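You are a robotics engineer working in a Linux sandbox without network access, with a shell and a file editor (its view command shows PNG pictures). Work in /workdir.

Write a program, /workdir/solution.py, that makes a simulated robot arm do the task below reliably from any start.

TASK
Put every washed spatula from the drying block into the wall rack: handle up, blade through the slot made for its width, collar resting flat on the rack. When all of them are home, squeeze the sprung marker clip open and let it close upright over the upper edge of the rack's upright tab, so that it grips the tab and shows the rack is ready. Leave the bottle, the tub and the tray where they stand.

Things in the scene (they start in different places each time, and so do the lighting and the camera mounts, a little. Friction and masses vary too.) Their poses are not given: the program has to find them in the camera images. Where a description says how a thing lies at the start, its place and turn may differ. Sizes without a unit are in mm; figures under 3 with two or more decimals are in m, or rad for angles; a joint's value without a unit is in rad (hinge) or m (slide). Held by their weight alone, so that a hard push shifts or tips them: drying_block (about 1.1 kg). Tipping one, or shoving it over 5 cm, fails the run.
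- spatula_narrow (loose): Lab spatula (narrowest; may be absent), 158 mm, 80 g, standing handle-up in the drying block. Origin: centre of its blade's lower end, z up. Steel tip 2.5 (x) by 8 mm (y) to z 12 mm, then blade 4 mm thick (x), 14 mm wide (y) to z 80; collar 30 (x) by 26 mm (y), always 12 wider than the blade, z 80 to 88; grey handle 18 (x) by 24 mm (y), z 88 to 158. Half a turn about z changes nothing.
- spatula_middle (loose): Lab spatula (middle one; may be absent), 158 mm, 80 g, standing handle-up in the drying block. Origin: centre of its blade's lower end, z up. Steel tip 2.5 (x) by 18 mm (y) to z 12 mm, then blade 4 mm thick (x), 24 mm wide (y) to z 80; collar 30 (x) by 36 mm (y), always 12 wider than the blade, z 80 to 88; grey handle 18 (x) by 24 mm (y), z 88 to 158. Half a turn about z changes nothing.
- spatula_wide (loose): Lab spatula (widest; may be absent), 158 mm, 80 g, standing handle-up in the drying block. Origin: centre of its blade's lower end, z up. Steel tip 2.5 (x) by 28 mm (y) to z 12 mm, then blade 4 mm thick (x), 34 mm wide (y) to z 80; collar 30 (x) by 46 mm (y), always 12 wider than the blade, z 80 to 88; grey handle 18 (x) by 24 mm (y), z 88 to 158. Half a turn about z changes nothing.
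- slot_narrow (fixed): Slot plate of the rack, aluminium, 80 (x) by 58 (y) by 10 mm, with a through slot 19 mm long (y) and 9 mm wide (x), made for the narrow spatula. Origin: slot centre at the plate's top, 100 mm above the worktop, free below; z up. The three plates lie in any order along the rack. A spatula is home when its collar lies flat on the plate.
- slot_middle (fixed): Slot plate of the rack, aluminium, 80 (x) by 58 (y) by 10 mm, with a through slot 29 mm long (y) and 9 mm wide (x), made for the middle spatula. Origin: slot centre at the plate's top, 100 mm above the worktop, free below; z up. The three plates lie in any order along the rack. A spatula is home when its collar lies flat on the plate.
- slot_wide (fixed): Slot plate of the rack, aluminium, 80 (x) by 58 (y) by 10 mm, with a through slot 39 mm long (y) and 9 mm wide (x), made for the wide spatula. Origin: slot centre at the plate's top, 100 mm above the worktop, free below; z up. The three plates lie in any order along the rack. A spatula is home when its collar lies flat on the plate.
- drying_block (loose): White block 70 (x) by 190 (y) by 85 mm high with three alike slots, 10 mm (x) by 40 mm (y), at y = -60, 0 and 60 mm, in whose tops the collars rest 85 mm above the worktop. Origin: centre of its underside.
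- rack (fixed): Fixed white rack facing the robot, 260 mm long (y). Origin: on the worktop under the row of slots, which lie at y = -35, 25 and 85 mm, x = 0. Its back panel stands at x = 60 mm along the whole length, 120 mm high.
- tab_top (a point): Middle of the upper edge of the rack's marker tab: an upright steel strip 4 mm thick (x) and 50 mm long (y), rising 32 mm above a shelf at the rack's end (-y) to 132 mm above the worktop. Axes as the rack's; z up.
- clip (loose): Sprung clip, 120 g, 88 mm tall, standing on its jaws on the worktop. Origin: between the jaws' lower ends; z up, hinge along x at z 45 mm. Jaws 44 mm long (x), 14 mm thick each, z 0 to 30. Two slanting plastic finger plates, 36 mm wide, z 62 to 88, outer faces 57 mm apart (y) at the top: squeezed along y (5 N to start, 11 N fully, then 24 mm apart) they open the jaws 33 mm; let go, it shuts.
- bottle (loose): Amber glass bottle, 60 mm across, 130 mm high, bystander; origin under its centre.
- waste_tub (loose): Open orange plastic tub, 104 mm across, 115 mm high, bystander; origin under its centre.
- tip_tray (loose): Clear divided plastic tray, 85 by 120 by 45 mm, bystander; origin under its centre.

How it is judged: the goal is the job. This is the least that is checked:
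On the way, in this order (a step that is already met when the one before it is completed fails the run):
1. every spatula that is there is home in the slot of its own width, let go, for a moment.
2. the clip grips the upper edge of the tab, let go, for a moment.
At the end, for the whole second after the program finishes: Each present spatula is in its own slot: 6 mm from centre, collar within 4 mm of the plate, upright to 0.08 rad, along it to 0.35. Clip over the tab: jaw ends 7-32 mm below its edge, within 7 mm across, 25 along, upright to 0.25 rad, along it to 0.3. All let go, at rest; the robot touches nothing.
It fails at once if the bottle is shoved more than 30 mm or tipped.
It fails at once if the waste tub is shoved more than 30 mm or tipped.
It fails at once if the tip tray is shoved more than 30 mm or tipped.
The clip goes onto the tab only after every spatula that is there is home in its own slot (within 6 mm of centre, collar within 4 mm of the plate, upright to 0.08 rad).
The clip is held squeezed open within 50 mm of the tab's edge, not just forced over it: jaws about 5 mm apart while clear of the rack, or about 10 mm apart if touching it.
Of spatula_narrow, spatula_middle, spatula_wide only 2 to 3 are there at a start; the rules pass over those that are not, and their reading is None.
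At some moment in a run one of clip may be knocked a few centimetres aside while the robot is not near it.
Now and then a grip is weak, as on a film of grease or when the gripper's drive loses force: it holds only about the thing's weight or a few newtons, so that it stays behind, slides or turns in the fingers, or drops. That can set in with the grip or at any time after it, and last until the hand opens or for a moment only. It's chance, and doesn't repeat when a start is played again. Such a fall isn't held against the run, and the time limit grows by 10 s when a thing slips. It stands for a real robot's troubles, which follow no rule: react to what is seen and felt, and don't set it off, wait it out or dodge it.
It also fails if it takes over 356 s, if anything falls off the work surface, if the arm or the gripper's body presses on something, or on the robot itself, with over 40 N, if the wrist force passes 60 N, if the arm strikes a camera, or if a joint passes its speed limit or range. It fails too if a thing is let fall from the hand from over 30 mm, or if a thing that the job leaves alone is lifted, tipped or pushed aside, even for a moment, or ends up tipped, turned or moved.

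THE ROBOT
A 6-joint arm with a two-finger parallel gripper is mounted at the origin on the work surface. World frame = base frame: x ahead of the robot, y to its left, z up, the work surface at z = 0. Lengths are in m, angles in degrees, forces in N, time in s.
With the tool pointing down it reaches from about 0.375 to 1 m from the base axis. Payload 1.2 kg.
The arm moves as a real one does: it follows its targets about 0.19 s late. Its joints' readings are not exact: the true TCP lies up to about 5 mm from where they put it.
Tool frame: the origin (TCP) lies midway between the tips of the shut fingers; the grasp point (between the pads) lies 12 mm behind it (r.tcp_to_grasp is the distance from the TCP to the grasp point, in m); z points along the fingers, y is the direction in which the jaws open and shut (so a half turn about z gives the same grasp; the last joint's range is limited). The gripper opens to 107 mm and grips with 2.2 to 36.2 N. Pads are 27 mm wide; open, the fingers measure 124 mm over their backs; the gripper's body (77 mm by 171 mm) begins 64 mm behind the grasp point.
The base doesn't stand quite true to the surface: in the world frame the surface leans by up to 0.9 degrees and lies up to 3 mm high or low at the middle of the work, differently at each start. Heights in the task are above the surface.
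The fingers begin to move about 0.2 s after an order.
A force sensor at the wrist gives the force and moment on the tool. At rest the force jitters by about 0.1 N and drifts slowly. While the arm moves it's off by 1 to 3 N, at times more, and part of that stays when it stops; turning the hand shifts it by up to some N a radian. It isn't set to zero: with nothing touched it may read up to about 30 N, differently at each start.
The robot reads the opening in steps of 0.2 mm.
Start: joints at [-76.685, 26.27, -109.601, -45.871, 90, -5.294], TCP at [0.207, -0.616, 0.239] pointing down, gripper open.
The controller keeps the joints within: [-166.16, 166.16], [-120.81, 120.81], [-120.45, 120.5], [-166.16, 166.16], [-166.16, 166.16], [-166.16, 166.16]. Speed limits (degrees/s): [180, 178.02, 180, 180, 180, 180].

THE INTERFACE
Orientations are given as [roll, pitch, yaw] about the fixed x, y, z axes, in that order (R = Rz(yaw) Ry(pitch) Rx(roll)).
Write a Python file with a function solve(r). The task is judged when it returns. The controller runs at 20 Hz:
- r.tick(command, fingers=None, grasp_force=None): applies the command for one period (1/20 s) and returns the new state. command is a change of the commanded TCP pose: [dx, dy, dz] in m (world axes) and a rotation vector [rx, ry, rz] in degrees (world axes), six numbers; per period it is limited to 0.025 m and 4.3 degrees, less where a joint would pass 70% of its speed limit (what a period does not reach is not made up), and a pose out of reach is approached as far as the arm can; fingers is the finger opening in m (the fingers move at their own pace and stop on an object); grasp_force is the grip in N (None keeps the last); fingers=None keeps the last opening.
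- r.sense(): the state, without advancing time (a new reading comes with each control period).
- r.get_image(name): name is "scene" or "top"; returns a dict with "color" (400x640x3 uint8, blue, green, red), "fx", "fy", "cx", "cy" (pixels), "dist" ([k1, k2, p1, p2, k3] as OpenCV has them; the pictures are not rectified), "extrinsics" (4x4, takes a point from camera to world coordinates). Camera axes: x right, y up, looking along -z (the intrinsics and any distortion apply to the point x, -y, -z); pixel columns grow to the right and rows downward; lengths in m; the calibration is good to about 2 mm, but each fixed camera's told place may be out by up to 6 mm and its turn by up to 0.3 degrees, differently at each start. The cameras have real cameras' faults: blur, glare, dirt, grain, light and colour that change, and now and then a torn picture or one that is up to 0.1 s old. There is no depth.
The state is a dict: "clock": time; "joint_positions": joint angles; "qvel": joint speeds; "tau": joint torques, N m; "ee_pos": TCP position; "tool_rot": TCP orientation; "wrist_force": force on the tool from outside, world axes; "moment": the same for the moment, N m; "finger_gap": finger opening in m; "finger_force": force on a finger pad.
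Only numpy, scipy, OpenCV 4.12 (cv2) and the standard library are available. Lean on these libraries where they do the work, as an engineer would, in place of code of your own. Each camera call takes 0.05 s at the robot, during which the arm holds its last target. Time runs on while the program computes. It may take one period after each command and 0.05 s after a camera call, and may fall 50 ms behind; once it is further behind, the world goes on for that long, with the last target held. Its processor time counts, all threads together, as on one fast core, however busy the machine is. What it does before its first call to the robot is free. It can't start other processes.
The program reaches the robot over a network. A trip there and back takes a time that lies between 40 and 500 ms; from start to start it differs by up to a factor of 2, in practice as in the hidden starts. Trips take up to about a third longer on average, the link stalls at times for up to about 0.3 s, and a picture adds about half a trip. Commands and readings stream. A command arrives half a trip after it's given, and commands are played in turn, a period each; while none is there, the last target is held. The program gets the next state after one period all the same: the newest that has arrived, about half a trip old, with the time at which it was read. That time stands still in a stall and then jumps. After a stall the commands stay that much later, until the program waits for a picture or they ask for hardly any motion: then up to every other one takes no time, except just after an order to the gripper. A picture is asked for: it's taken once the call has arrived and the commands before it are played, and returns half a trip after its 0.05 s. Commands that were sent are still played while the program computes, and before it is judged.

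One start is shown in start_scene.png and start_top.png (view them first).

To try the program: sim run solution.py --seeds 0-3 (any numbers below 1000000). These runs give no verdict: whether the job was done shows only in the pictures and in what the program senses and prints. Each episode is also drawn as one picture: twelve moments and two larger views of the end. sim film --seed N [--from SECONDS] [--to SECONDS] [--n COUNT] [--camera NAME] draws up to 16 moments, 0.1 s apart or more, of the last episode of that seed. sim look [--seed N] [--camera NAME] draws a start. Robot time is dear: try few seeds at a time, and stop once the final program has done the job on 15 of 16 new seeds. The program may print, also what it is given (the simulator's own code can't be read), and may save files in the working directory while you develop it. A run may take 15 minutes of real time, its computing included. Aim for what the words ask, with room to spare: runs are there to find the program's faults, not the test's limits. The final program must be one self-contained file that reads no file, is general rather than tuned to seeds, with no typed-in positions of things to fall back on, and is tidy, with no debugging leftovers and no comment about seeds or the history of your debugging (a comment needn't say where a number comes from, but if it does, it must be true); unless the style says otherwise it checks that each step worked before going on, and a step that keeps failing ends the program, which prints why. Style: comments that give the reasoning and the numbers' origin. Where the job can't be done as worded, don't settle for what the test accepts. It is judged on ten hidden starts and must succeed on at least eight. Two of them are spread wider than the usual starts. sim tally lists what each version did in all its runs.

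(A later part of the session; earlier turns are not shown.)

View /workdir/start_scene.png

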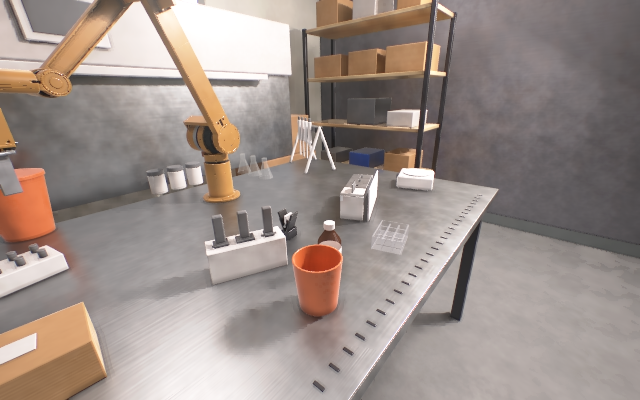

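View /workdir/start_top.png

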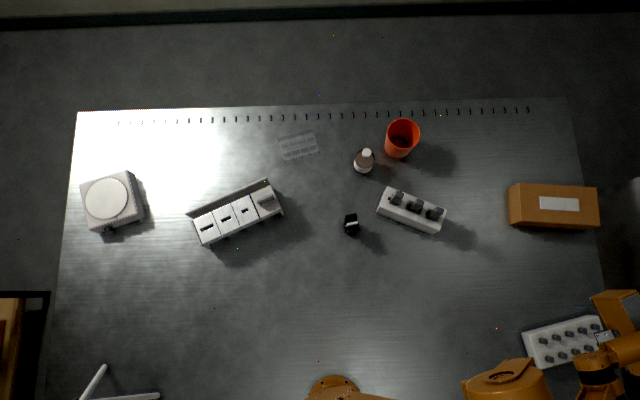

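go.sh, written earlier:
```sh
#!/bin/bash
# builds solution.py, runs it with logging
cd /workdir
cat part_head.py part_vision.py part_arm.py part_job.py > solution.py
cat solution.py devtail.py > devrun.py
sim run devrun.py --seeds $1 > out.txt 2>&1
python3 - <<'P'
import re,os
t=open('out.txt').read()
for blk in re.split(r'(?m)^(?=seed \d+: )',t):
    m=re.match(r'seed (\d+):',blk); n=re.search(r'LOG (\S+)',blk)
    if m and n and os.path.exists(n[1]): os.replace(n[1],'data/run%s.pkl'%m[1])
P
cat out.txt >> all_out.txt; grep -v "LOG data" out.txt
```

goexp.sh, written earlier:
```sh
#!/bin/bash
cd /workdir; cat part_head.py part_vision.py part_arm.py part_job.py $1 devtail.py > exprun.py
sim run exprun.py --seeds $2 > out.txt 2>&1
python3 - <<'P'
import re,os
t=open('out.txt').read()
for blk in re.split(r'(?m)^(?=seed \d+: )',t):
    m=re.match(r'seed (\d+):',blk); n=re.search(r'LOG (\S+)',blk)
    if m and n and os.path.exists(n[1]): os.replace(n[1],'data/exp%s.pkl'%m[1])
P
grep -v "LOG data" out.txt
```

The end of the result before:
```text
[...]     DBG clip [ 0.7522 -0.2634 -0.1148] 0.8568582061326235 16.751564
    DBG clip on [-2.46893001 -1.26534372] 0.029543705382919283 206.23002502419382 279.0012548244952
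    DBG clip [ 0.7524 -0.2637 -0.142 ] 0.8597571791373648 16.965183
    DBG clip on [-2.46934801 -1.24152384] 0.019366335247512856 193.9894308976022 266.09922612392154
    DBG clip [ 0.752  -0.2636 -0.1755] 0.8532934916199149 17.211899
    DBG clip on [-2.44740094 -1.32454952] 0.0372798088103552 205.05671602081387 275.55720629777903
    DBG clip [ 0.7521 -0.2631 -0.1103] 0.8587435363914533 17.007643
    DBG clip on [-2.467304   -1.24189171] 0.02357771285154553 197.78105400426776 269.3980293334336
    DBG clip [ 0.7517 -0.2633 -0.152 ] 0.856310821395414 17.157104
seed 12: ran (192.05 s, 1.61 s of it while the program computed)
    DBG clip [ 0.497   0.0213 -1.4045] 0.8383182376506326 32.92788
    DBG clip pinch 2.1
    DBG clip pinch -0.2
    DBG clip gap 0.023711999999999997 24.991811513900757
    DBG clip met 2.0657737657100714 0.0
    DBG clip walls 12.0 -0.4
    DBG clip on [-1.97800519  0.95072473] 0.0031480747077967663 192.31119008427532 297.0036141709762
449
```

```bash
cd /workdir && cat > t3.py <<'P'
from tl import *
import io,contextlib
def f(n):
    L,I=pickle.load(open('data/%s.pkl'%n,'rb')); T=[(x[0],x[2]) for x in I if x[1]=='top']
    ts=sorted(set(t for t,_ in T)); out=[]
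    for t in ts[:2]:
        v=View([i for u,i in T if u==t])
        if not out:
            rk,bk=search_rack_and_block(v); al=outside(rk,50,135)&outside(bk,45,105)
        al2 = al & (v.plan(0.05, cv2.dilate(v.orange, np.ones((9, 9)))) == 0)
        p,s=search(v.plan(0.07), [(0, 0, 42, 54, -1), (0, 0, 36, 9, 0.5)], np.arange(-90, 90, 10), 8, al2); out.append((round(t),p.round(3)))
    return n,out
from multiprocessing import Pool
for x in Pool(4).map(f,['run%d'%i for i in range(13)]): print(x)
P
OMP_NUM_THREADS=1 python3 t3.py
```

```text
('run0', [(7, array([ 0.508, -0.1  , -0.175])), (239, array([ 0.508, -0.102, -0.175]))])
('run1', [(7, array([ 0.436, -0.072,  0.873])), (236, array([ 0.434, -0.074,  0.873]))])
('run2', [(7, array([ 0.41 , -0.16 ,  0.349])), (217, array([ 0.41 , -0.16 ,  0.349]))])
('run3', [(6, array([ 0.568,  0.004, -0.524])), (162, array([ 0.568,  0.004, -0.524]))])
('run4', [(7, array([ 0.418,  0.012, -1.396])), (162, array([ 0.418,  0.012, -1.396]))])
('run5', [(7, array([ 0.5  , -0.098, -1.047])), (191, array([ 0.502, -0.1  , -1.047]))])
('run6', [(7, array([0.522, 0.028, 0.175])), (185, array([0.522, 0.028, 0.175]))])
('run7', [(7, array([ 0.566, -0.118, -0.175])), (143, array([ 0.564, -0.116, -0.175]))])
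('run8', [(7, array([ 0.474, -0.01 , -1.047])), (133, array([ 0.474, -0.01 , -1.047]))])
('run9', [(6, array([ 0.486,  0.   , -0.175])), (185, array([ 0.486, -0.002, -0.175]))])
('run10', [(6, array([0.53 , 0.02 , 1.222])), (137, array([0.53 , 0.022, 1.222]))])
('run11', [(7, array([ 0.502, -0.09 , -0.873])), (184, array([ 0.502, -0.09 , -0.873]))])
('run12', [(6, array([ 0.498,  0.022, -1.396])), (142, array([ 0.498,  0.022, -1.396]))])
```

```bash
cd /workdir && python3 - <<'P'
s=open('part_job.py').read()
s=s.replace('''        self.straddle(clip.at(0, 0, CLIP_GRIP_HEIGHT), CLIP_HEIGHT + clip.rise - 0.003, "the clip")
''','''        # By feel all the way: if it has just been knocked aside, a finger may go between its plates.
        if arm.feel(clip.at(0, 0, CLIP_GRIP_HEIGHT), 0.012, 2.0, arm.tare()) is not None:
            raise Trouble("the fingers came down on the clip")
''')
open('part_job.py','w').write(s)
P
cat > build.sh <<'P'
#!/bin/bash
cd /workdir; cat part_head.py part_vision.py part_arm.py part_job.py | grep -v "print('DBG" > solution.py
P
chmod +x build.sh; ./build.sh; python3 -m py_compile solution.py; python3 -m pyflakes solution.py 2>&1 | head; awk 'length>120{print FILENAME": "FNR": "length}' solution.py; grep -n -i -E "seed|dbg|debug" solution.py; wc -l solution.py
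python3 - <<'P'
import ast
t=ast.parse(open('/workdir/solution.py').read())
allnames=[n.id for n in ast.walk(t) if isinstance(n,ast.Name) and isinstance(n.ctx,ast.Load)]+[n.attr for n in ast.walk(t) if isinstance(n,ast.Attribute) and isinstance(n.ctx,ast.Load)]
for f in ast.walk(t):
    if isinstance(f,ast.FunctionDef):
        st={n.id for n in ast.walk(f) if isinstance(n,ast.Name) and isinstance(n.ctx,ast.Store)}|{a.arg for a in f.args.args}
        ld={n.id for n in ast.walk(f) if isinstance(n,ast.Name) and isinstance(n.ctx,ast.Load)}
        if st-ld-{'_','self'}: print(f.name,st-ld-{'_','self'})
        if f.name not in allnames: print('unused def',f.name)
for n in t.body:
    if isinstance(n,ast.Assign):
        for x in ast.walk(n.targets[0]):
            if isinstance(x,ast.Name) and x.id not in allnames: print('unused',x.id)
for n in ast.walk(t):
    if isinstance(n,ast.Attribute) and isinstance(n.ctx,ast.Store) and n.attr not in allnames: print('attr',n.attr)
P
```

```text
solution.py:1273:9: local variable 'gap' is assigned to but never used
solution.py: 1144: 125
solution.py: 1379: 121
1434 solution.py
unused def __init__
unused def __init__
unused def __init__
unused def __init__
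unused def __init__
unused def __init__
unused def __init__
stand_clip_up {'gap'}
```

```bash
cd /workdir && python3 - <<'P'
s=open('part_job.py').read()
def rep(a,b):
    global s
    assert s.count(a)==1,a
    s=s.replace(a,b)
rep('''    def take_lying(self, station, pos, rot, thickness, force):
        """Grips a lying thing and lifts it a little; returns the finger gap."""''','''    def take_lying(self, station, pos, rot, thickness, force, gripped):
        """Grips a lying thing and lifts it a little. Returns the finger gap, which is
        within the range gripped if the right part of it has been caught."""''')
rep('''        if arm.weakened:
            arm.fingers(thickness + 0.03)
            raise Trouble("the grip is weak")
''','''        if arm.weakened or not gripped[0] < gap < gripped[1]:
            arm.fingers(max(gap, thickness) + 0.03)
            raise Trouble("no good grip on the fallen thing")
''')
rep('''        gap = self.take_lying(station, pos, rot, 0.024, SPATULA_GRIP)
        print('DBG lying gap', gap)
        if not 0.016 < gap < 0.027:
            self.arm.move(self.arm.pos - UP * 0.028, speed=0.03)
            self.arm.fingers(gap + 0.03)
            raise Trouble("that is not its handle")
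''','''        gap = self.take_lying(station, pos, rot, 0.024, SPATULA_GRIP, (0.016, 0.027))
''')
rep('''        height, depth, thickness, force = (0.024, 0.004, 0.044, SPATULA_GRIP) if rest.sideways else (
            0.080, self.grasp_depth, 0.056, CLIP_GRIP)
''','''        if rest.sideways:
            height, depth, grip = 0.024, 0.004, (0.044, SPATULA_GRIP, (0.040, 0.048))
        else:
            height, depth, grip = 0.080, self.grasp_depth, (0.056, CLIP_GRIP, (0.020, 0.032))
''')
rep('''        gap = self.take_lying(station, pos, rot, thickness, force)
        print('DBG lying gap', gap, inverse(pos, rot).round(2), inverse(seat, upright).round(2))
''','''        self.take_lying(station, pos, rot, *grip)
''')
rep('''            return hold.tcp(rack.at(x, TAB_Y * MM, z), place([0, 0, rack.yaw], [-np.sin(pitch), 0, np.cos(pitch)]), rot), rot
''','''            upward = UP * np.cos(pitch) - rack.axis(0) * np.sin(pitch)
            return hold.tcp(rack.at(x, TAB_Y * MM, z), upward, rot), rot
''')
rep('''        return [filling.index(kind) for kind in order[::-1] if kind in filling and filling.index(kind) not in self.homes]
''','''        sources = [filling.index(kind) for kind in order[::-1] if kind in filling]
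        return [source for source in sources if source not in self.homes]
''')
open('part_job.py','w').write(s)
P
./build.sh; python3 -m pyflakes solution.py;  awk 'length>120{print FILENAME": "FNR": "length}' solution.py; ./go.sh 30-33 | cut -c1-170; ./build.sh
```

```text
seed 30: ran (186.53 s, 2.51 s of it while the program computed)
  peaks (forces smoothed over 0.04 s; joint_speed as a share of its limit): {'wrist_N': 22.76, 'joint_speed': 0.47}
  printed:
    DBG rack share 0.67
    DBG clip [ 0.436  0.016 -1.51 ] 34.14968 0.7246330012637917
     13.2 s  the block holds ('narrow', 'middle', None), the plates are ('narrow', 'wide', 'middle')
    DBG 0.16 [0.647 0.27  0.404] [ 0.431 -0.19   0.079] 20.0 [72.05421364]
    DBG pinch 4 [ 2.8 -0. ]
    DBG pinch 4 [ 0.1 -0. ]
    DBG pinch 50 [0.  0.7]
     42.6 s  the rack is [ 2.4  1.8 -2.3] mm from where it was seen
    DBG pinch 18 [-1.6  0. ]
    DBG pinch 24 [0.  1.5]
    DBG stop (0, 0) -80.5 False 0.0 [-0.1 -0.   0.5]
    DBG walls [ 1.6 -3.7]
     91.6 s  the middle spatula is home
    DBG pinch 18 [1.2 0. ]
    DBG pinch 24 [-0.  -0.1]
    DBG stop (0, 0) -79.5 False 0.0 [-0.  -0.   0.5]
    DBG walls [ 2.2 -3. ]
    136.0 s  the narrow spatula is home
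    DBG stock [True, False, True] [False, False, False]
    DBG clip [ 0.436  0.016 -1.509] 34.242844 0.7192332406849953
    DBG pinch 56 [-0.   0.2]
    DBG clip gap 0.023711999999999997 24.99697208404541
    DBG clip met 4.705683444049146 9.0
    DBG walls [ 9.  -5.3]
    DBG stock [True, False, True] [False, False, False]
    DBG clip on 0.2 3.4 -0.015 0.75
    185.0 s  done: the spatulas are home and the clip is on the tab
seed 31: ran (238.61 s, 2.56 s of it while the program computed)
  peaks (forces smoothed over 0.04 s; joint_speed as a share of its limit): {'wrist_N': 19.08, 'joint_speed': 0.47}
  printed:
    DBG rack share 0.6
    DBG clip [ 0.504 -0.033 -0.262] 31.933918 0.6946067969454834
     14.0 s  the block holds ('wide', 'middle', 'narrow'), the plates are ('narrow', 'middle', 'wide')
    DBG 0.19 [0.552 0.259 0.505] [ 0.571 -0.189 -0.016] 20.0 [59.38323189]
    DBG pinch 4 [-10.8  -0. ]
    DBG pinch 4 [0.1 0. ]
    DBG pinch 50 [0.  4.3]
     44.0 s  the rack is [-11.5  -1.5   1.7] mm from where it was seen
    DBG pinch 18 [ 1.6 -0. ]
    DBG pinch 24 [0.  2.5]
    DBG stop (0, 0) -79.6 False 0.0 [-0.  -0.1  0.5]
    DBG walls [ 1.5 -3.7]
     92.9 s  the wide spatula is home
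    DBG pinch 18 [0. 0.]
    DBG pinch 24 [-0.  -0.9]
    113.3 s  the grip is weak; gripping anew
    DBG pinch 24 [0.  0.4]
    DBG stop (0, 0) -79.6 False 0.0 [-0.  -0.1  0.5]
    DBG walls [ 2.  -3.2]
    143.4 s  the middle spatula is home
    DBG pinch 18 [-0.9 -0. ]
    DBG pinch 24 [0.  0.3]
    DBG stop (0, 0) -79.7 False 0.0 [ 0.  -0.   0.5]
    DBG walls [ 2.3 -2.8]
    187.7 s  the narrow spatula is home
    DBG stock [True, True, True] [False, False, False]
    DBG clip [ 0.504 -0.033 -0.26 ] 31.849306 0.6675540696293218
    DBG pinch 56 [-0.   0.5]
    DBG clip gap 0.023711999999999997 24.919879138469696
    DBG clip met 1.6462802664610476 0.0
    DBG walls [ 6.5 -5.9]
    DBG stock [True, True, True] [False, False, False]
    DBG clip on 0.2 1.6 0.024 0.6
    236.9 s  done: the spatulas are home and the clip is on the tab
seed 32: ran (238.33 s, 2.59 s of it while the program computed)
  peaks (forces smoothed over 0.04 s; joint_speed as a share of its limit): {'wrist_N': 16.01, 'joint_speed': 0.41}
  printed:
    DBG rack share 0.7
    DBG clip [ 0.418 -0.098 -1.135] 33.182632 0.7223630264919978
     15.3 s  the block holds ('wide', 'narrow', 'middle'), the plates are ('narrow', 'wide', 'middle')
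    DBG 0.24 [0.593 0.343 0.532] [ 0.531 -0.27  -0.311] 20.0 [74.71768637]
    DBG pinch 4 [-7.  0.]
    DBG pinch 50 [-0.  -7.9]
     43.5 s  the rack is [ -2.  -10.4   1.1] mm from where it was seen
    DBG pinch 18 [-0.5  0. ]
    DBG pinch 24 [-0.   3.6]
    DBG stop (0, 0) -79.2 False 0.0 [-0.  -0.   0.5]
    DBG walls [ 1.6 -3.6]
     93.0 s  the middle spatula is home
    DBG pinch 18 [ 0.1 -0. ]
    DBG pinch 24 [0.  0.8]
    DBG stop (0, 0) -78.7 False 0.0 [-0.1 -0.1  0.5]
    DBG walls [ 2.  -3.3]
    139.6 s  the wide spatula is home
    DBG pinch 18 [-0.  0.]
    DBG pinch 24 [ 0.  -0.4]
    DBG stop (0, 0) -78.7 False 0.0 [-0.  -0.   0.5]
    DBG walls [ 2.4 -2.9]
    185.4 s  the narrow spatula is home
    DBG stock [True, True, True] [False, False, False]
    DBG clip [ 0.418 -0.098 -1.135] 33.275772 0.723215581917154
    DBG pinch 56 [0.  1.5]
    DBG clip gap 0.023711999999999997 24.99962568283081
    DBG clip met 3.5680730712933375 7.0
    DBG walls [ 8.4 -5.4]
    DBG stock [True, True, True] [False, False, False]
    DBG clip on -2.8 2.8 -0.036 0.83
    236.7 s  done: the spatulas are home and the clip is on the tab
seed 33: ran (194.97 s, 2.46 s of it while the program computed)
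  peaks (forces smoothed over 0.04 s; joint_speed as a share of its limit): {'wrist_N': 16.43, 'joint_speed': 0.46}
  printed:
    DBG rack share 0.72
    DBG clip [ 0.557 -0.034  1.21 ] 33.3962 0.7707408928039251
     14.9 s  the block holds (None, 'middle', 'narrow'), the plates are ('wide', 'narrow', 'middle')
    DBG 0.23 [0.617 0.31  0.368] [ 0.482 -0.233 -0.125] 20.0 [67.59556808]
    DBG pinch 4 [-2.5 -0. ]
    DBG pinch 50 [ 0.  -0.1]
     43.2 s  the rack is [-2.3 -1.  -2.7] mm from where it was seen
    DBG pinch 18 [-1.3  0. ]
    DBG pinch 24 [-0.   3.7]
    DBG stop (0, 0) -79.3 False 0.0 [-0.  -0.   0.5]
    DBG walls [ 1.6 -3.6]
     92.5 s  the middle spatula is home
    DBG pinch 18 [ 1.7 -0. ]
    DBG pinch 24 [0. 0.]
    112.8 s  the grip is weak; gripping anew
    DBG pinch 24 [-0. -0.]
    DBG stop (0, 0) -78.8 False 0.0 [-0.  -0.   0.5]
    DBG walls [ 2.1 -3.3]
    143.2 s  the narrow spatula is home
    DBG stock [False, True, True] [False, False, False]
    DBG clip [ 0.557 -0.034  1.21 ] 33.392456 0.7726153026944702
    DBG pinch 56 [ 0.  -0.1]
    DBG clip gap 0.023958999999999998 24.776165450621193
    DBG clip met 2.1621338274896154 6.000000000000001
    DBG walls [10.  -3.6]
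    DBG stock [False, True, True] [False, False, False]
    DBG clip on 0.4 1.2 0.015 0.55
    193.3 s  done: the spatulas are home and the clip is on the tab
seed 30 drawn, picture: /workdir/pics/film_54_30.png
seed 31 drawn, picture: /workdir/pics/film_54_31.png
seed 32 drawn, picture: /workdir/pics/film_54_32.png
seed 33 drawn, picture: /workdir/pics/film_54_33.png
4 run
```

```bash
cd /workdir && sed -i 's/return (cost < 0.85 \* matcher.cost(rack) and/return (cost < matcher.cost(rack) and/' part_job.py && ./build.sh && cat > ends.py <<'P'
import sys,glob,cv2,numpy as np,os
R=[]
for s in sys.argv[1:]:
    f=max(glob.glob('pics/film_*_%s.png'%s),key=os.path.getmtime); im=cv2.imread(f)[675:]
    a=cv2.resize(im[130:370,60:400],None,fx=1.5,fy=1.5,interpolation=2); b=cv2.resize(im[140:320,780:1020],None,fx=2,fy=2,interpolation=2)
    t=np.hstack([a,b]); cv2.putText(t,s,(5,25),0,.9,(0,255,255),2); R.append(t)
R+=[R[0]*0]*(len(R)%2)
cv2.imwrite('v0.png',np.vstack([np.hstack(R[i:i+2]) for i in range(0,len(R),2)]))
P
python3 ends.py 30 31 32 33
```

View /workdir/v0.png

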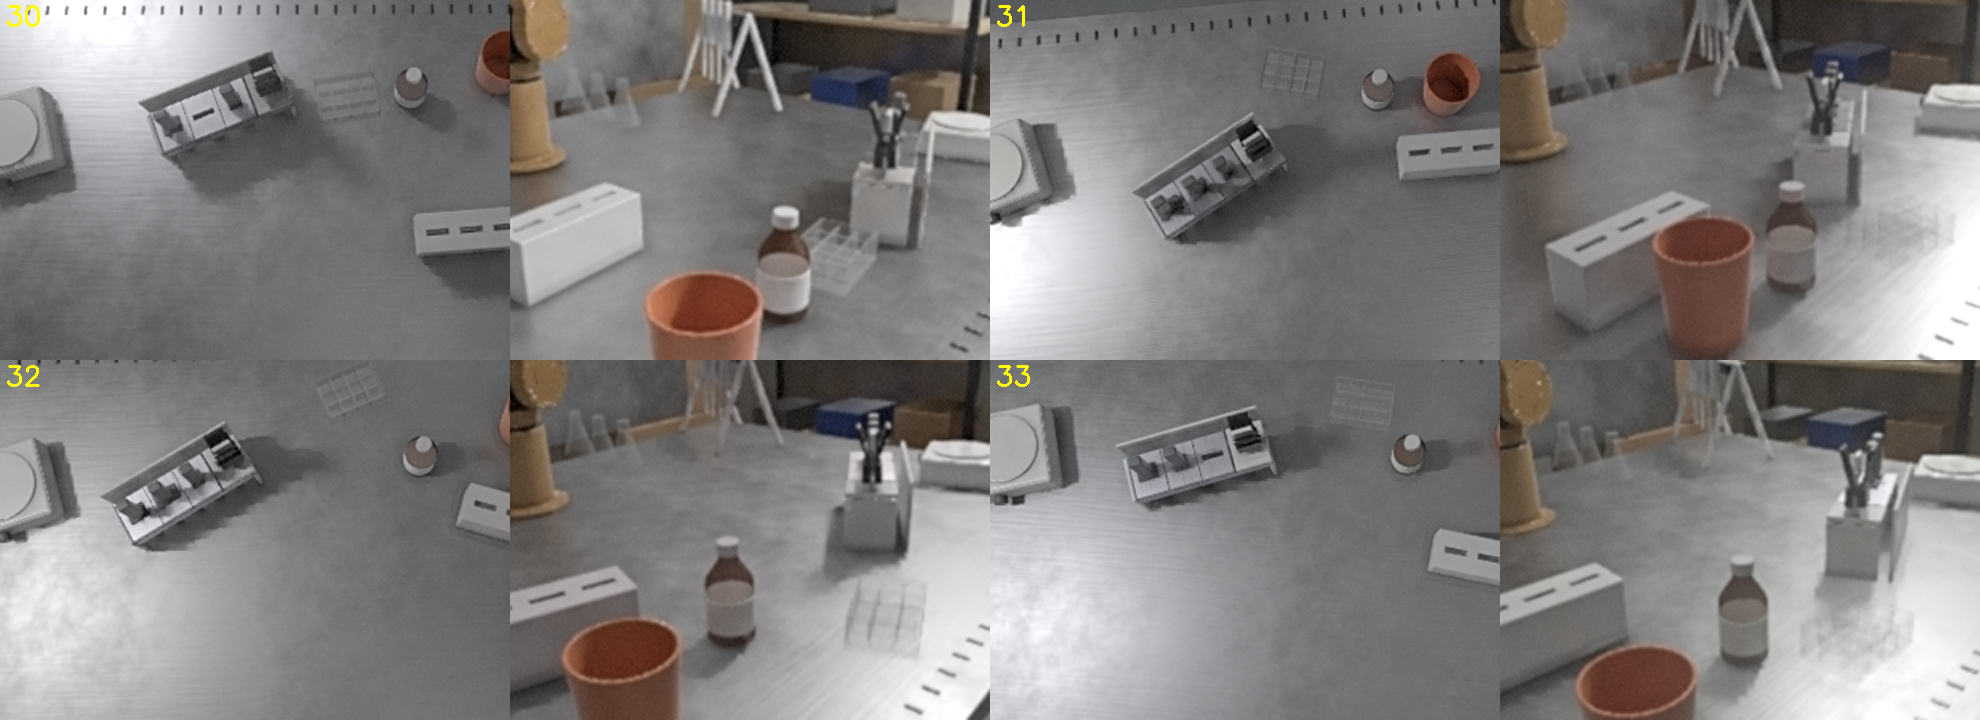

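```bash
cd /workdir && cat > t4.py <<'P'
from tl import *
import re,glob
def f(i):
    d=pickle.load(open('data/s%d.pkl'%i,'rb')); return d
d=f(0); print(type(d), d.keys() if hasattr(d,'keys') else len(d))
txt=open('all_out.txt').read()+open('out.txt').read()
def chk(rp,bp):
    rack,block=Station(rp),Station(bp); step='lean'
    try:
        places = [(s.at(-0.02, y * MM, 0.1), s.yaw) for s, ys in ((block, BLOCK_SLOTS), (rack, (TAB_Y, *RACK_SLOTS))) for y in ys]
        L = LEAN - max(least_lean(lambda less: (pos, hand(yaw, LEAN - less))) for pos, yaw in places)
        step='tabx'; a=least_lean(lambda a: (rack.at(0.02, TAB_Y * MM, .142), hand(rack.yaw, a, ACROSS)))
        assert inverse(rack.at(0, TAB_Y * MM, .12), hand(rack.yaw, a, ACROSS)) is not None
        step='taby'; assert inverse(rack.at(0.01, TAB_Y * MM, .142), hand(rack.yaw, L)) is not None
        step='plate'; assert inverse(rack.at(0.005, -.005, .121), hand(rack.yaw, L)) is not None
        hold=Hold(.115,.012); tl_=0
        for y in BLOCK_SLOTS:
            step='blockx'; least_lean(lambda a: (block.at(0.015, y*MM, .183), hand(block.yaw, a, ACROSS)))
            step='blocklift'; rot=hand(block.yaw,L); assert inverse(hold.tcp(block.at(0,y*MM,.095),UP,rot),rot) is not None
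        for y in RACK_SLOTS:
            def pose(tilt,off,z):
                frame = turn("z", rack.yaw) * turn("y", -tilt); tip = rack.at(0, y*MM, PLATE_Z) + frame.apply([off[0]*MM,off[1]*MM,z]); rot = frame*hand(0.0,L); return hold.tcp(tip,frame.apply(UP),rot),rot
            step='slot'; t=least_lean(lambda a: pose(a,(10,-10),.057)); tl_=max(tl_,t)
            step='slotlow'; assert inverse(*pose(t,(0,0),-.115)) is not None
        def pose(lean, z):
            rot = hand(rack.yaw, lean, ACROSS); return rack.at(0, TAB_Y * MM, z) - rot.apply(UP) * .059, rot
        step='clip'; c=least_lean(lambda a: pose(a, TAB_Z+.045))
        return 'ok L%d t%d c%d'%tuple(np.degrees([L,tl_,c]).round())
    except (Trouble,AssertionError): return 'FAIL '+step
for y in (.16,.28,.40):
  for x in (.36,.40,.55,.65,.68,.71,.74):
    print('rack',x,y,round(np.hypot(x,y),2),[chk([x,y,w],[.5,-.2,-.3]) for w in (.25,.5,.75)])
for y in (-.1,-.2,-.34):
  for x in (.36,.40,.65,.70):
    print('block',x,y,round(np.hypot(x,y),2),[chk([.55,.28,.5],[x,y,w]) for w in (-1,-.35,.3)])
P
python3 t4.py; python3 - <<'P'
import pickle
print(open('/workdir/tv.py').read())
P
```

```text
<class 'dict'> dict_keys(['scene', 'top'])
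rack 0.36 0.16 0.39 ['ok L11 t0 c0', 'ok L12 t0 c0', 'ok L8 t0 c0']
rack 0.4 0.16 0.43 ['ok L20 t0 c0', 'ok L20 t0 c0', 'ok L16 t0 c0']
rack 0.55 0.16 0.57 ['ok L20 t0 c0', 'ok L20 t0 c0', 'ok L20 t0 c0']
rack 0.65 0.16 0.67 ['ok L20 t0 c5', 'ok L20 t0 c9', 'ok L20 t0 c14']
rack 0.68 0.16 0.7 ['ok L20 t0 c9', 'ok L20 t0 c13', 'ok L20 t0 c18']
rack 0.71 0.16 0.73 ['ok L20 t0 c12', 'ok L20 t0 c17', 'FAIL tabx']
rack 0.74 0.16 0.76 ['ok L20 t1 c16', 'FAIL tabx', 'FAIL lean']
rack 0.36 0.28 0.46 ['ok L20 t0 c0', 'ok L20 t0 c0', 'ok L20 t0 c0']
rack 0.4 0.28 0.49 ['ok L20 t0 c0', 'ok L20 t0 c0', 'ok L20 t0 c0']
rack 0.55 0.28 0.62 ['ok L20 t0 c0', 'ok L20 t0 c0', 'ok L20 t0 c3']
rack 0.65 0.28 0.71 ['ok L20 t0 c8', 'ok L20 t0 c11', 'ok L20 t0 c15']
rack 0.68 0.28 0.74 ['ok L20 t0 c11', 'ok L20 t0 c15', 'ok L20 t1 c20']
rack 0.71 0.28 0.76 ['ok L20 t3 c14', 'ok L20 t2 c18', 'FAIL tabx']
rack 0.74 0.28 0.79 ['ok L20 t5 c18', 'FAIL tabx', 'FAIL lean']
rack 0.36 0.4 0.54 ['ok L20 t0 c0', 'ok L20 t0 c0', 'ok L20 t0 c0']
rack 0.4 0.4 0.57 ['ok L20 t0 c0', 'ok L20 t0 c0', 'ok L20 t0 c0']
rack 0.55 0.4 0.68 ['ok L20 t0 c2', 'ok L20 t0 c5', 'ok L20 t0 c8']
rack 0.65 0.4 0.76 ['ok L20 t5 c12', 'ok L20 t2 c15', 'FAIL tabx']
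rack 0.68 0.4 0.79 ['ok L20 t8 c16', 'FAIL tabx', 'FAIL tabx']
rack 0.71 0.4 0.81 ['FAIL lean', 'FAIL tabx', 'FAIL lean']
rack 0.74 0.4 0.84 ['FAIL lean', 'FAIL lean', 'FAIL lean']
block 0.36 -0.1 0.37 ['FAIL lean', 'ok L7 t0 c0', 'ok L0 t2 c0']
block 0.4 -0.1 0.41 ['ok L11 t0 c0', 'ok L16 t0 c0', 'ok L12 t0 c0']
block 0.65 -0.1 0.66 ['ok L20 t0 c0', 'ok L20 t0 c0', 'ok L20 t0 c0']
block 0.7 -0.1 0.71 ['FAIL blockx', 'ok L20 t0 c0', 'ok L20 t0 c0']
block 0.36 -0.2 0.41 ['ok L12 t0 c0', 'ok L15 t0 c0', 'ok L11 t0 c0']
block 0.4 -0.2 0.45 ['ok L20 t0 c0', 'ok L20 t0 c0', 'ok L20 t0 c0']
block 0.65 -0.2 0.68 ['ok L20 t0 c0', 'ok L20 t0 c0', 'ok L20 t0 c0']
block 0.7 -0.2 0.73 ['FAIL blockx', 'ok L20 t0 c0', 'ok L20 t0 c0']
block 0.36 -0.34 0.5 ['ok L20 t0 c0', 'ok L20 t0 c0', 'ok L20 t0 c0']
block 0.4 -0.34 0.52 ['ok L20 t0 c0', 'ok L20 t0 c0', 'ok L20 t0 c0']
block 0.65 -0.34 0.73 ['ok L20 t0 c0', 'ok L20 t0 c0', 'FAIL blockx']
block 0.7 -0.34 0.78 ['FAIL blockx', 'ok L20 t0 c0', 'FAIL lean']
import sys,pickle,time
exec(open('part_head.py').read()+open('part_vision.py').read())
cv2.setNumThreads(1)
np.set_printoptions(suppress=True,linewidth=200,precision=1)
def top2(c):
    s=sorted(c,key=c.get); return ''.join((k or '-')[0] for k in s[0])+' %5.1f '%(c[s[1]]-c[s[0]])+''.join((k or '-')[0] for k in s[1])
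def show(v,parts):
    m=Matcher(v,parts); r=m.residual(parts).reshape(m.shape); d=(m.detail*m.seen).reshape(m.shape)
    im=cv2.resize(np.vstack([d,r+d]),None,fx=3,fy=3,interpolation=0)*35+128; o=np.zeros((480,400)); h,w=im.shape; o[:min(h,480),:min(w,400)]=im[:480,:400]; return o
IM=[]
for i in range(22):
    d=pickle.load(open('data/s%d.pkl'%i,'rb')); top=View(d['top']); sc=View(d['scene']); t0=time.process_time()
    rk,rc,s1=find_rack(top); t1=time.process_time(); fits,bc,s2=find_block(top,sc,rk); t2=time.process_time(); ck,q,s3=find_clip(top,None)
    u=np.array([1e3,1e3,57.3])
    print(i,rk*u,top2(rc),'|',top2(bc),'|',top2(fits[0][1]),top2(fits[1][1]),fits[1][0][:3]*1e3,fits[0][0][3:],'|',ck*u,'%.2f'%q,np.array([s1,s2,s3,t1-t0,t2-t1,time.process_time()-t2]))
    if 0:
        col=[BLADES[k]+12 if k else 0 for k in min(bc,key=bc.get)]
        IM.append(np.hstack([show(top,rack_model(rk,[BLADES[k]+5 for k in min(rc,key=rc.get)]))]+[show(v,block_model(f[0][:3],f[0][3:],col,v.eye)) for v,f in zip((top,sc),fits)]+[show(top,clip_model(ck,top.eye))]))
#('v0.png',np.vstack(IM).clip(0,255).astype(np.uint8))
```

```bash
cd /workdir && python3 - <<'P'
s=open('part_arm.py').read()
a='''def least_lean(pose_at):
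    """The smallest angle for which the arm reaches pose_at(angle), a (position, orientation)."""
    for angle in np.radians(np.arange(0, 21)):
'''
assert a in s
s=s.replace(a,'''def least_lean(pose_at, most=np.radians(25)):
    """The smallest angle for which the arm reaches pose_at(angle), a (position, orientation)."""
    for angle in np.arange(0, most + 1e-6, np.radians(1)):
''')
open('part_arm.py','w').write(s)
s=open('part_job.py').read()
a='''        self.lean = LEAN - max(least_lean(lambda less: (pos, hand(yaw, LEAN - less))) for pos, yaw in places)'''
assert a in s
s=s.replace(a,'''        self.lean = LEAN - max(least_lean(lambda less: (pos, hand(yaw, LEAN - less)), LEAN) for pos, yaw in places)''')
open('part_job.py','w').write(s)
P
cat > exp_far.py <<'P'

import sys
_ll=least_lean
def least_lean(f,*a):
    x=_ll(f,*a); fr=sys._getframe(1); n=fr.f_code.co_name
    while 'self' not in fr.f_locals: fr=fr.f_back
    rx=fr.f_locals['self'].rack_seen[0]
    if rx>.63: T={'measure_rack':18,'take_from_block':8,'insert':4,'put_clip_on_tab':18}
    elif rx>.5: T={'measure_rack':25,'take_from_block':15,'insert':8,'put_clip_on_tab':25}
    else: T={'<genexpr>':10}
    return max(x,np.radians(T.get(n,0)))
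P
./goexp.sh exp_far.py 30,33,20 | cut -c1-170; python3 ends.py 30 33 20
```

View /workdir/v0.png

```text
seed 30: ran (36.75 s, 2.25 s of it while the program computed)
  peaks (forces smoothed over 0.04 s; joint_speed as a share of its limit): {'wrist_N': 10.86, 'joint_speed': 0.4}
  printed:
    DBG rack share 0.67
    DBG clip [ 0.436  0.016 -1.51 ] 34.14968 0.7246330012637917
     13.2 s  the block holds ('narrow', 'middle', None), the plates are ('narrow', 'wide', 'middle')
    DBG 0.16 [0.647 0.27  0.404] [ 0.431 -0.19   0.079] 20.0 [72.05421364]
    DBG pinch 4 [ 2.1 -0. ]
    DBG pinch 4 [ 0.3 -0. ]
    DBG pinch 4 [-0. -0.]
    Stopped: the tab could not be measured
seed 33: ran (40.54 s, 2.23 s of it while the program computed)
  peaks (forces smoothed over 0.04 s; joint_speed as a share of its limit): {'wrist_N': 14.27, 'joint_speed': 0.41}
  printed:
    DBG rack share 0.72
    DBG clip [ 0.557 -0.034  1.21 ] 33.3962 0.7707408928039251
     14.9 s  the block holds (None, 'middle', 'narrow'), the plates are ('wide', 'narrow', 'middle')
    DBG 0.23 [0.617 0.31  0.368] [ 0.482 -0.233 -0.125] 20.0 [67.59556808]
    DBG pinch 4 [-2.8  0. ]
    DBG pinch 4 [-1.5 -0. ]
    DBG pinch 4 [-0.4 -0. ]
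    Stopped: the tab could not be measured
seed 20: ran (210.02 s, 2.55 s of it while the program computed)
  peaks (forces smoothed over 0.04 s; joint_speed as a share of its limit): {'wrist_N': 30.88, 'joint_speed': 0.43}
  printed:
    DBG rack share 0.64
    DBG clip [ 0.597  0.007 -0.158] 29.746807 0.7677468331989523
     16.5 s  the block holds ('wide', None, 'middle'), the plates are ('middle', 'narrow', 'wide')
    DBG 0.27 [0.416 0.262 0.493] [ 0.444 -0.298 -0.194] 10.0 [42.73788211]
    DBG pinch 4 [-1.4  0. ]
    DBG pinch 50 [-0.   4.6]
     45.5 s  the rack is [-3.4  3.4 -2.4] mm from where it was seen
    DBG pinch 18 [-0.3  0. ]
    DBG pinch 24 [-0.   6.3]
    DBG stop (0, 0) -80.9 False 0.0 [ 0.  -0.   0.5]
    DBG walls [ 0.9 -4.2]
     96.7 s  the wide spatula is home
    DBG pinch 18 [-0.3  0. ]
    DBG pinch 24 [-0. -6.]
    125.7 s  the grip is weak; gripping anew
    DBG pinch 24 [0. 0.]
    DBG stop (0, 0) -78.3 False 0.0 [ 0.  -0.   0.5]
    DBG walls [ 2.  -3.2]
    156.1 s  the middle spatula is home
    DBG stock [True, False, True] [False, False, False]
    DBG clip [ 0.597  0.007 -0.159] 30.06859 0.7559216909919096
    DBG pinch 56 [0.  0.8]
    DBG clip gap 0.023711999999999997 24.975714683532715
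    DBG clip met 0.549998847130917 0.0
    DBG walls [ 5.2 -6.9]
    DBG stock [True, False, True] [False, False, False]
    DBG clip on 0.0 0.8 0.011 0.53
    208.4 s  done: the spatulas are home and the clip is on the tab
seed 20 drawn, picture: /workdir/pics/film_57_20.png
seed 30 drawn, picture: /workdir/pics/film_57_30.png
seed 33 drawn, picture: /workdir/pics/film_57_33.png
3 run
```

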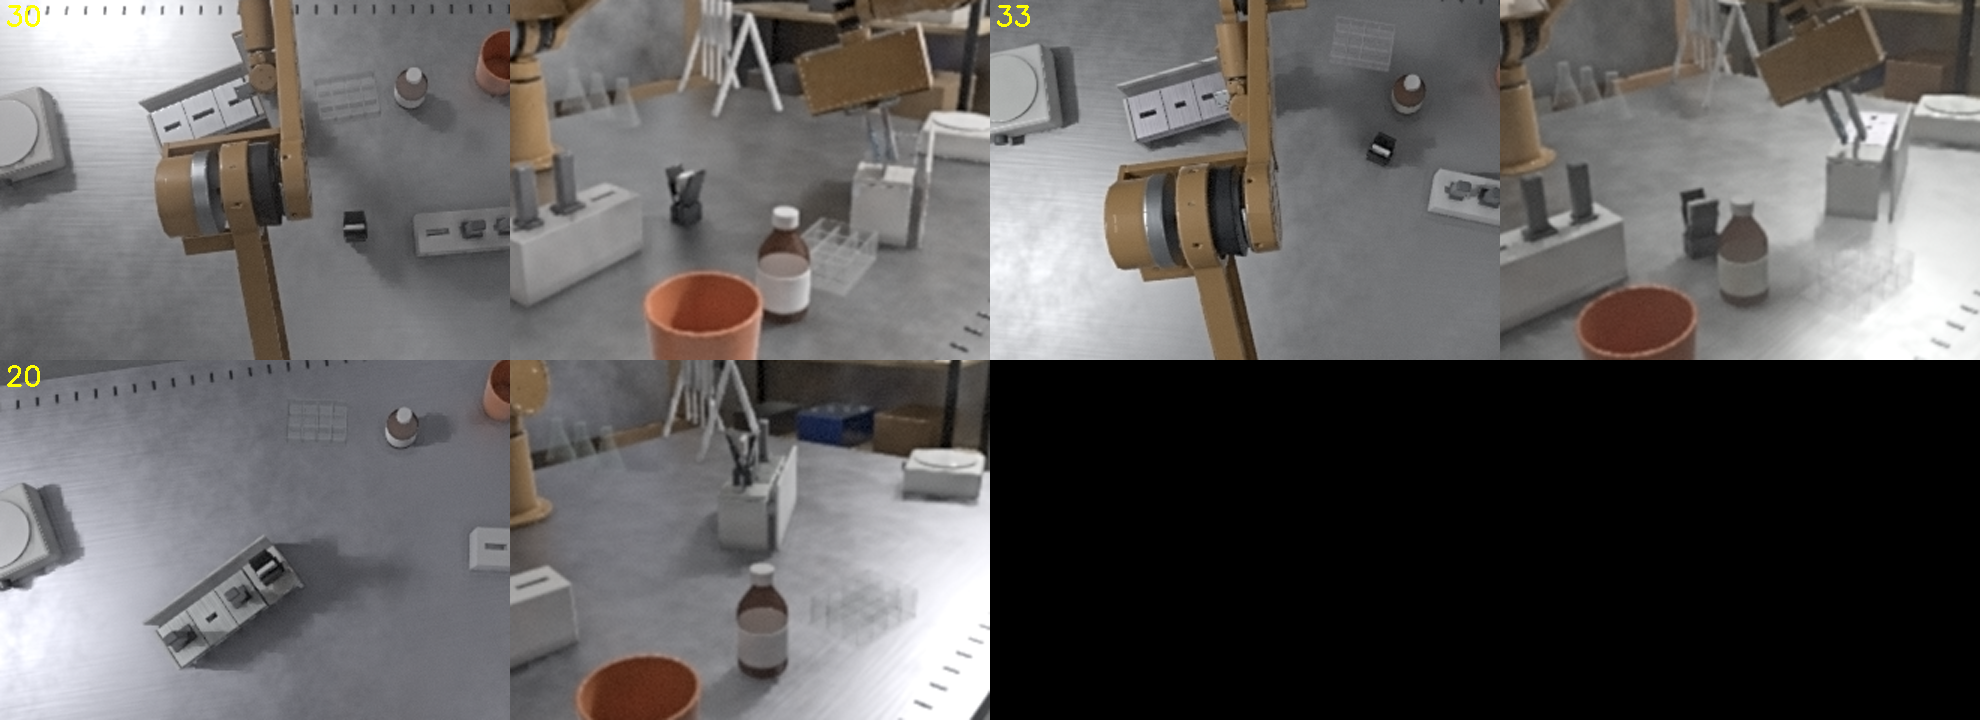

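```bash
cd /workdir && python3 - <<'P'
s=open('part_job.py').read()
def rep(a,b):
    global s
    assert s.count(a)==1,a
    s=s.replace(a,b)
rep('''    def centre_on(self, station, thickness, lead=0.0):
        """Pinches a thing, moves the hand and the station to where it really is, and
        returns how far that was. Where the hand leans along its jaws, the outer finger
        meets the thing's upper edge earlier than its tip would, by lead."""
        arm = self.arm
        error = arm.pinch(thickness) * [1, 1, 0]
        if error @ station.axis(0) > 0:
            error -= station.axis(0) * lead
''','''    def centre_on(self, station, thickness):
        """Pinches a thing, moves the hand and the station to where it really is, and
        returns how far that was."""
        arm = self.arm
        error = arm.pinch(thickness) * [1, 1, 0]
''')
rep('''        for thickness, rot, corner, lead in ((0.004, hand(rack.yaw, lean, ACROSS), 0.0, depth * np.tan(lean)),
                                             (0.050, hand(rack.yaw, self.lean), self.corner, 0.0)):
            arm.fingers(thickness + 0.04, wait=False)
            arm.move(rack.at(0, TAB_Y * MM, above), rot)
            self.straddle(rack.at(0, TAB_Y * MM, TAB_Z - depth), TAB_Z + rise + corner, "the tab")
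            for _ in range(3):
                self.centre_on(rack, thickness, lead)
                arm.settle()
                spare = arm.reading("finger_gap") - thickness - lead
''','''        for thickness, x, rot, corner in ((*slanted_pinch(0.004, depth, lean), hand(rack.yaw, lean, ACROSS), 0.0),
                                          (0.050, 0.0, hand(rack.yaw, self.lean), self.corner)):
            arm.fingers(thickness + 0.04, wait=False)
            arm.move(rack.at(x, TAB_Y * MM, above), rot)
            self.straddle(rack.at(x, TAB_Y * MM, TAB_Z - depth), TAB_Z + rise + corner, "the tab")
            for _ in range(4):
                self.centre_on(rack, thickness)
                arm.settle()
                spare = arm.reading("finger_gap") - thickness
''')
rep('''        self.straddle(block.at(0, y, top - depth), top + block.rise, "a handle")
        self.centre_on(block, 0.018, depth * np.tan(lean))
''','''        thickness, x = slanted_pinch(0.018, depth, lean)
        self.straddle(block.at(x, y, top - depth), top + block.rise, "a handle")
        self.centre_on(block, thickness)
''')
open('part_job.py','w').write(s)
s=open('part_arm.py').read()
rep('''def corridor(''','''def slanted_pinch(thickness, depth, lean):
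    """A hand that leans along its jaws, with its TCP this deep below an upright thing's top,
    touches it with one finger's tip and, at its upper edge, with the other's face.
    Returns the finger gap then, and how far the TCP is beyond the thing's middle."""
    gap = thickness + depth * np.tan(lean)
    return gap, (gap * np.cos(lean) - thickness) / 2


def corridor(''')
open('part_arm.py','w').write(s)
P
./goexp.sh exp_far.py 30,33 | cut -c1-170; python3 ends.py 30 33
```

View /workdir/v0.png

```text
seed 30: ran (186.3 s, 2.45 s of it while the program computed)
  peaks (forces smoothed over 0.04 s; joint_speed as a share of its limit): {'wrist_N': 17.36, 'joint_speed': 0.47}
  printed:
    DBG rack share 0.67
    DBG clip [ 0.436  0.016 -1.51 ] 34.14968 0.7246330012637917
     13.2 s  the block holds ('narrow', 'middle', None), the plates are ('narrow', 'wide', 'middle')
    DBG 0.16 [0.647 0.27  0.404] [ 0.431 -0.19   0.079] 20.0 [72.05421364]
    DBG pinch 8 [ 2.4 -0. ]
    DBG pinch 50 [0.  0.7]
     40.2 s  the rack is [ 1.9  1.6 -2.3] mm from where it was seen
    DBG pinch 21 [-0.2  0. ]
    DBG pinch 24 [-0.   0.9]
    DBG stop (0, 0) -78.8 False 4.0 [-0.1 -0.1  0.5]
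    DBG walls [ 1.5 -3.7]
     87.4 s  the middle spatula is home
    DBG pinch 21 [-0. -0.]
    DBG pinch 24 [0.  0.3]
    107.6 s  the grip is weak; gripping anew
    DBG pinch 24 [-0. -0.]
    DBG stop (0, 0) -78.0 False 4.0 [-0.1 -0.1  0.5]
    DBG walls [ 2.2 -3. ]
    136.2 s  the narrow spatula is home
    DBG stock [True, False, True] [False, False, False]
    DBG clip [ 0.436  0.016 -1.51 ] 34.14023 0.7290255447307463
    DBG pinch 56 [-0.  -0.1]
    DBG clip gap 0.023711999999999997 24.994227290153503
    DBG clip met 9.1987167026866 18.0
    DBG walls [12.1 -6.2]
    DBG stock [True, False, True] [False, False, False]
    DBG clip on 0.3 1.9 -0.004 0.77
    184.7 s  done: the spatulas are home and the clip is on the tab
seed 33: ran (293.12 s, 2.58 s of it while the program computed)
  peaks (forces smoothed over 0.04 s; joint_speed as a share of its limit): {'wrist_N': 18.1, 'joint_speed': 0.47}
  printed:
    DBG rack share 0.72
    DBG clip [ 0.557 -0.034  1.21 ] 33.3962 0.7707408928039251
     14.7 s  the block holds (None, 'middle', 'narrow'), the plates are ('wide', 'narrow', 'middle')
    DBG 0.23 [0.617 0.31  0.368] [ 0.482 -0.233 -0.125] 20.0 [67.59556808]
    DBG pinch 10 [-2.6  0. ]
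    DBG pinch 50 [ 0.  -0.1]
     43.2 s  the rack is [-2.4 -1.  -2.6] mm from where it was seen
    DBG pinch 24 [ 0.6 -0. ]
    DBG pinch 24 [0.  3.1]
    DBG stop (0, 0) -76.1 False 8.0 [-0.  -0.1  0.5]
    DBG walls [ 1.7 -3.6]
     91.7 s  the middle spatula is home
    DBG pinch 24 [-0.  0.]
    DBG pinch 24 [0. 0.]
    111.6 s  the grip is weak; gripping anew
    DBG pinch 24 [0. 0.]
    DBG stop (0, 0) -75.6 False 8.0 [-0.1 -0.1  0.5]
    DBG walls [ 2.1 -3.2]
    141.2 s  the narrow spatula is home
    DBG stock [False, True, True] [False, False, False]
    DBG clip [ 0.557 -0.034  1.209] 33.375084 0.767494624834806
    DBG pinch 56 [-0. -0.]
    DBG clip gap 0.023958999999999998 24.772928226739168
    DBG clip met 12.22720781511799 25.0
    191.2 s  the clip did not stay true in the fingers; looking again
    DBG stock [False, True, True] [False, False, False]
    DBG clip on -0.6 0.5 0.027 3.07
    DBG clip [ 0.557 -0.034  1.224] 33.43525 0.7664139321150277
    DBG pinch 56 [-0.  0.]
    DBG clip gap 0.023958999999999998 24.781334325671196
    DBG clip met 12.088492922956634 25.0
    241.3 s  the clip did not stay true in the fingers; looking again
    DBG stock [False, True, True] [False, False, False]
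    DBG clip on -0.6 0.5 0.025 3.07
    DBG clip [ 0.557 -0.035  1.236] 33.789665 0.7783587669851962
    DBG pinch 56 [ 0.  -0.4]
    DBG clip gap 0.023958999999999998 24.77981373667717
    DBG clip met 12.258196637618124 25.0
    DBG walls [12.7 -9.5]
    DBG stock [False, True, True] [False, False, False]
    DBG clip on 0.9 -2.5 0.012 0.63
    291.5 s  done: the spatulas are home and the clip is on the tab
seed 30 drawn, picture: /workdir/pics/film_59_30.png
seed 33 drawn, picture: /workdir/pics/film_59_33.png
2 run
```

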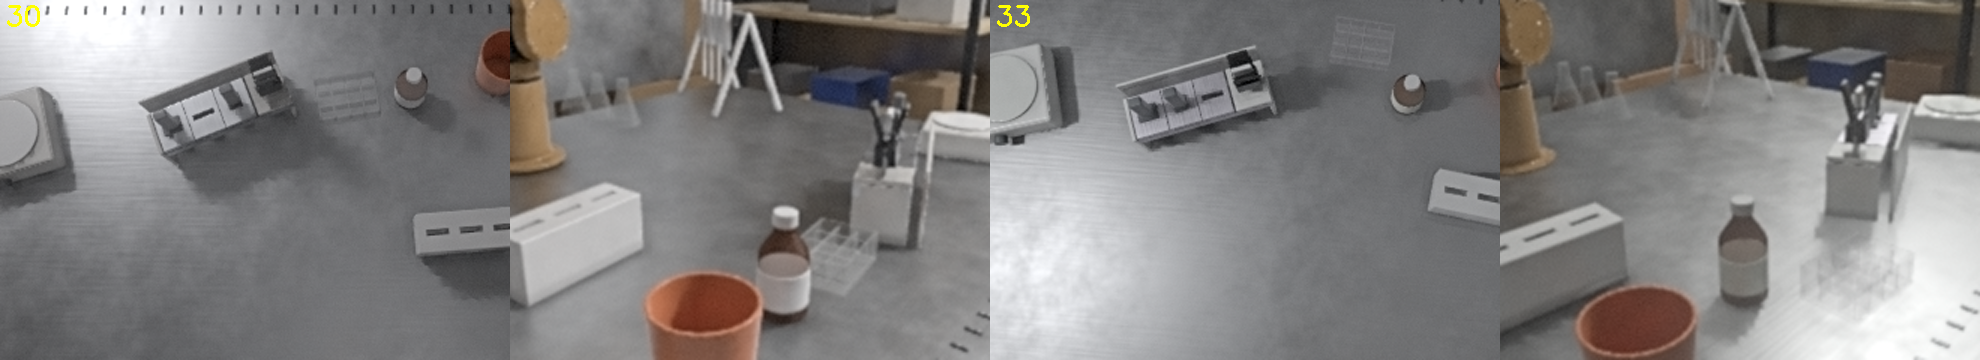

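```bash
cd /workdir && python3 - <<'P'
s=open('part_job.py').read()
def rep(a,b):
    global s
    assert s.count(a)==1,a
    s=s.replace(a,b)
rep('''                # them 20 mm below the edge, in the middle of what is asked.
                arm.move(arm.pos + UP * 0.008)
                found = self.walls(rack.axis(0), 0.013)
''','''                # them 20 mm below the edge, in the middle of what is asked. A leaning clip
                # is higher already: it stands on one jaw's heel, 30 mm from its middle.
                arm.move(arm.pos + UP * max(0.008 - 0.030 * np.sin(lean), 0.002))
                found = self.walls(rack.axis(0), 0.018)
''')
open('part_job.py','w').write(s)
import pickle,numpy as np
for n,t in (('run31',113.3),('run33',112.8),('exp20',125.7),('exp30',107.6),('exp33',111.6)):
    L,_=pickle.load(open('data/%s.pkl'%n,'rb')); S=[x for x in L if t-2.6<x['clock']<t+.1][::3]
    print(n); print(' F',[round(x['finger_force'],1) for x in S]); print(' fz',[round(x['wrist_force'][2]-S[0]['wrist_force'][2],1) for x in S]); print(' z',[round((x['ee_pos'][2]-S[0]['ee_pos'][2])*1e3,1) for x in S])
P
```

```text
run31
 F [0.0, 0.0, 0.0, 0.0, 0.2, 2.2, 2.2, 2.2, 4.2, 4.2, 4.2, 4.2, 4.2, 4.2, 4.2, 4.2, 4.2, 4.2]
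 fz [np.float64(0.0), np.float64(-0.4), np.float64(0.0), np.float64(-0.3), np.float64(0.1), np.float64(0.1), np.float64(-0.3), np.float64(-0.1), np.float64(0.1), np.float64(0.4), np.float64(-0.4), np.float64(-0.6), np.float64(-0.6), np.float64(0.3), np.float64(0.4), np.float64(0.0), np.float64(0.4), np.float64(0.1)]
 z [np.float64(0.0), np.float64(0.0), np.float64(-0.0), np.float64(-0.0), np.float64(0.0), np.float64(-0.0), np.float64(-0.0), np.float64(-0.0), np.float64(-0.1), np.float64(-0.2), np.float64(-0.2), np.float64(-0.1), np.float64(-0.1), np.float64(-0.2), np.float64(-0.9), np.float64(-1.3), np.float64(-1.3), np.float64(-1.4)]
run33
 F [0.0, 0.0, 0.0, 0.0, 0.0, 2.5, 2.2, 2.2, 15.0, 15.0, 15.0, 15.0, 15.0, 15.0, 15.0, 15.0, 15.0, 15.0]
 fz [np.float64(0.0), np.float64(0.2), np.float64(0.2), np.float64(0.1), np.float64(0.2), np.float64(-0.0), np.float64(0.1), np.float64(0.1), np.float64(0.1), np.float64(0.1), np.float64(0.0), np.float64(-0.1), np.float64(-0.2), np.float64(1.9), np.float64(2.1), np.float64(1.9), np.float64(2.2), np.float64(2.1)]
 z [np.float64(0.0), np.float64(0.0), np.float64(-0.0), np.float64(0.0), np.float64(-0.0), np.float64(0.0), np.float64(-0.0), np.float64(-0.0), np.float64(-0.0), np.float64(-0.0), np.float64(-0.0), np.float64(-0.0), np.float64(-0.0), np.float64(-0.1), np.float64(-0.9), np.float64(-1.4), np.float64(-1.4), np.float64(-1.5)]
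exp20
 F [15.0, 15.0, 15.0, 15.0, 15.0, 15.0, 15.0, 15.0, 15.0, 15.0, 15.0, 15.0, 15.0, 15.0, 15.0, 15.0, 15.0, 15.0]
 fz [np.float64(0.0), np.float64(1.2), np.float64(0.9), np.float64(0.6), np.float64(1.1), np.float64(0.5), np.float64(0.8), np.float64(0.5), np.float64(0.9), np.float64(0.7), np.float64(0.3), np.float64(0.7), np.float64(0.4), np.float64(0.1), np.float64(0.9), np.float64(0.3), np.float64(0.8), np.float64(17.0)]
 z [np.float64(0.0), np.float64(-1.9), np.float64(-4.0), np.float64(-5.8), np.float64(-8.1), np.float64(-9.5), np.float64(-12.3), np.float64(-14.4), np.float64(-16.5), np.float64(-18.3), np.float64(-20.6), np.float64(-22.7), np.float64(-24.8), np.float64(-26.3), np.float64(-28.5), np.float64(-30.6), np.float64(-32.9), np.float64(-33.0)]
exp30
 F [0.0, 0.0, 0.0, 0.0, 0.1, 2.2, 2.2, 2.2, 2.2, 15.0, 15.0, 15.0, 15.0, 15.0, 15.0, 15.0, 15.0, 15.0, 15.0]
 fz [np.float64(0.0), np.float64(-0.1), np.float64(0.1), np.float64(0.2), np.float64(0.2), np.float64(0.5), np.float64(0.2), np.float64(0.3), np.float64(0.4), np.float64(1.7), np.float64(2.5), np.float64(3.4), np.float64(2.3), np.float64(2.3), np.float64(2.1), np.float64(2.1), np.float64(1.8), np.float64(2.0), np.float64(1.9)]
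 z [np.float64(0.0), np.float64(0.0), np.float64(0.0), np.float64(0.0), np.float64(0.0), np.float64(-0.0), np.float64(0.0), np.float64(-0.0), np.float64(-0.0), np.float64(0.0), np.float64(-0.0), np.float64(-0.0), np.float64(-0.1), np.float64(-0.1), np.float64(-0.4), np.float64(-1.1), np.float64(-1.4), np.float64(-1.5), np.float64(-1.5)]
exp33
 F [0.0, 0.0, 0.0, 0.0, 0.0, 0.0, 0.0, 0.0, 2.2, 2.2, 2.2, 15.0, 15.0, 6.7, 6.6, 6.6, 6.6, 15.0]
 fz [np.float64(0.0), np.float64(-0.1), np.float64(-0.0), np.float64(-0.0), np.float64(-0.1), np.float64(-0.1), np.float64(-0.1), np.float64(-0.1), np.float64(0.1), np.float64(0.2), np.float64(-0.2), np.float64(0.2), np.float64(0.4), np.float64(-0.1), np.float64(-0.1), np.float64(0.9), np.float64(0.9), np.float64(5.3)]
 z [np.float64(0.0), np.float64(-0.0), np.float64(0.0), np.float64(0.0), np.float64(-0.0), np.float64(0.0), np.float64(0.0), np.float64(0.0), np.float64(-0.0), np.float64(-0.0), np.float64(0.0), np.float64(0.0), np.float64(0.0), np.float64(0.0), np.float64(0.0), np.float64(-0.0), np.float64(-0.6), np.float64(-1.0)]
```

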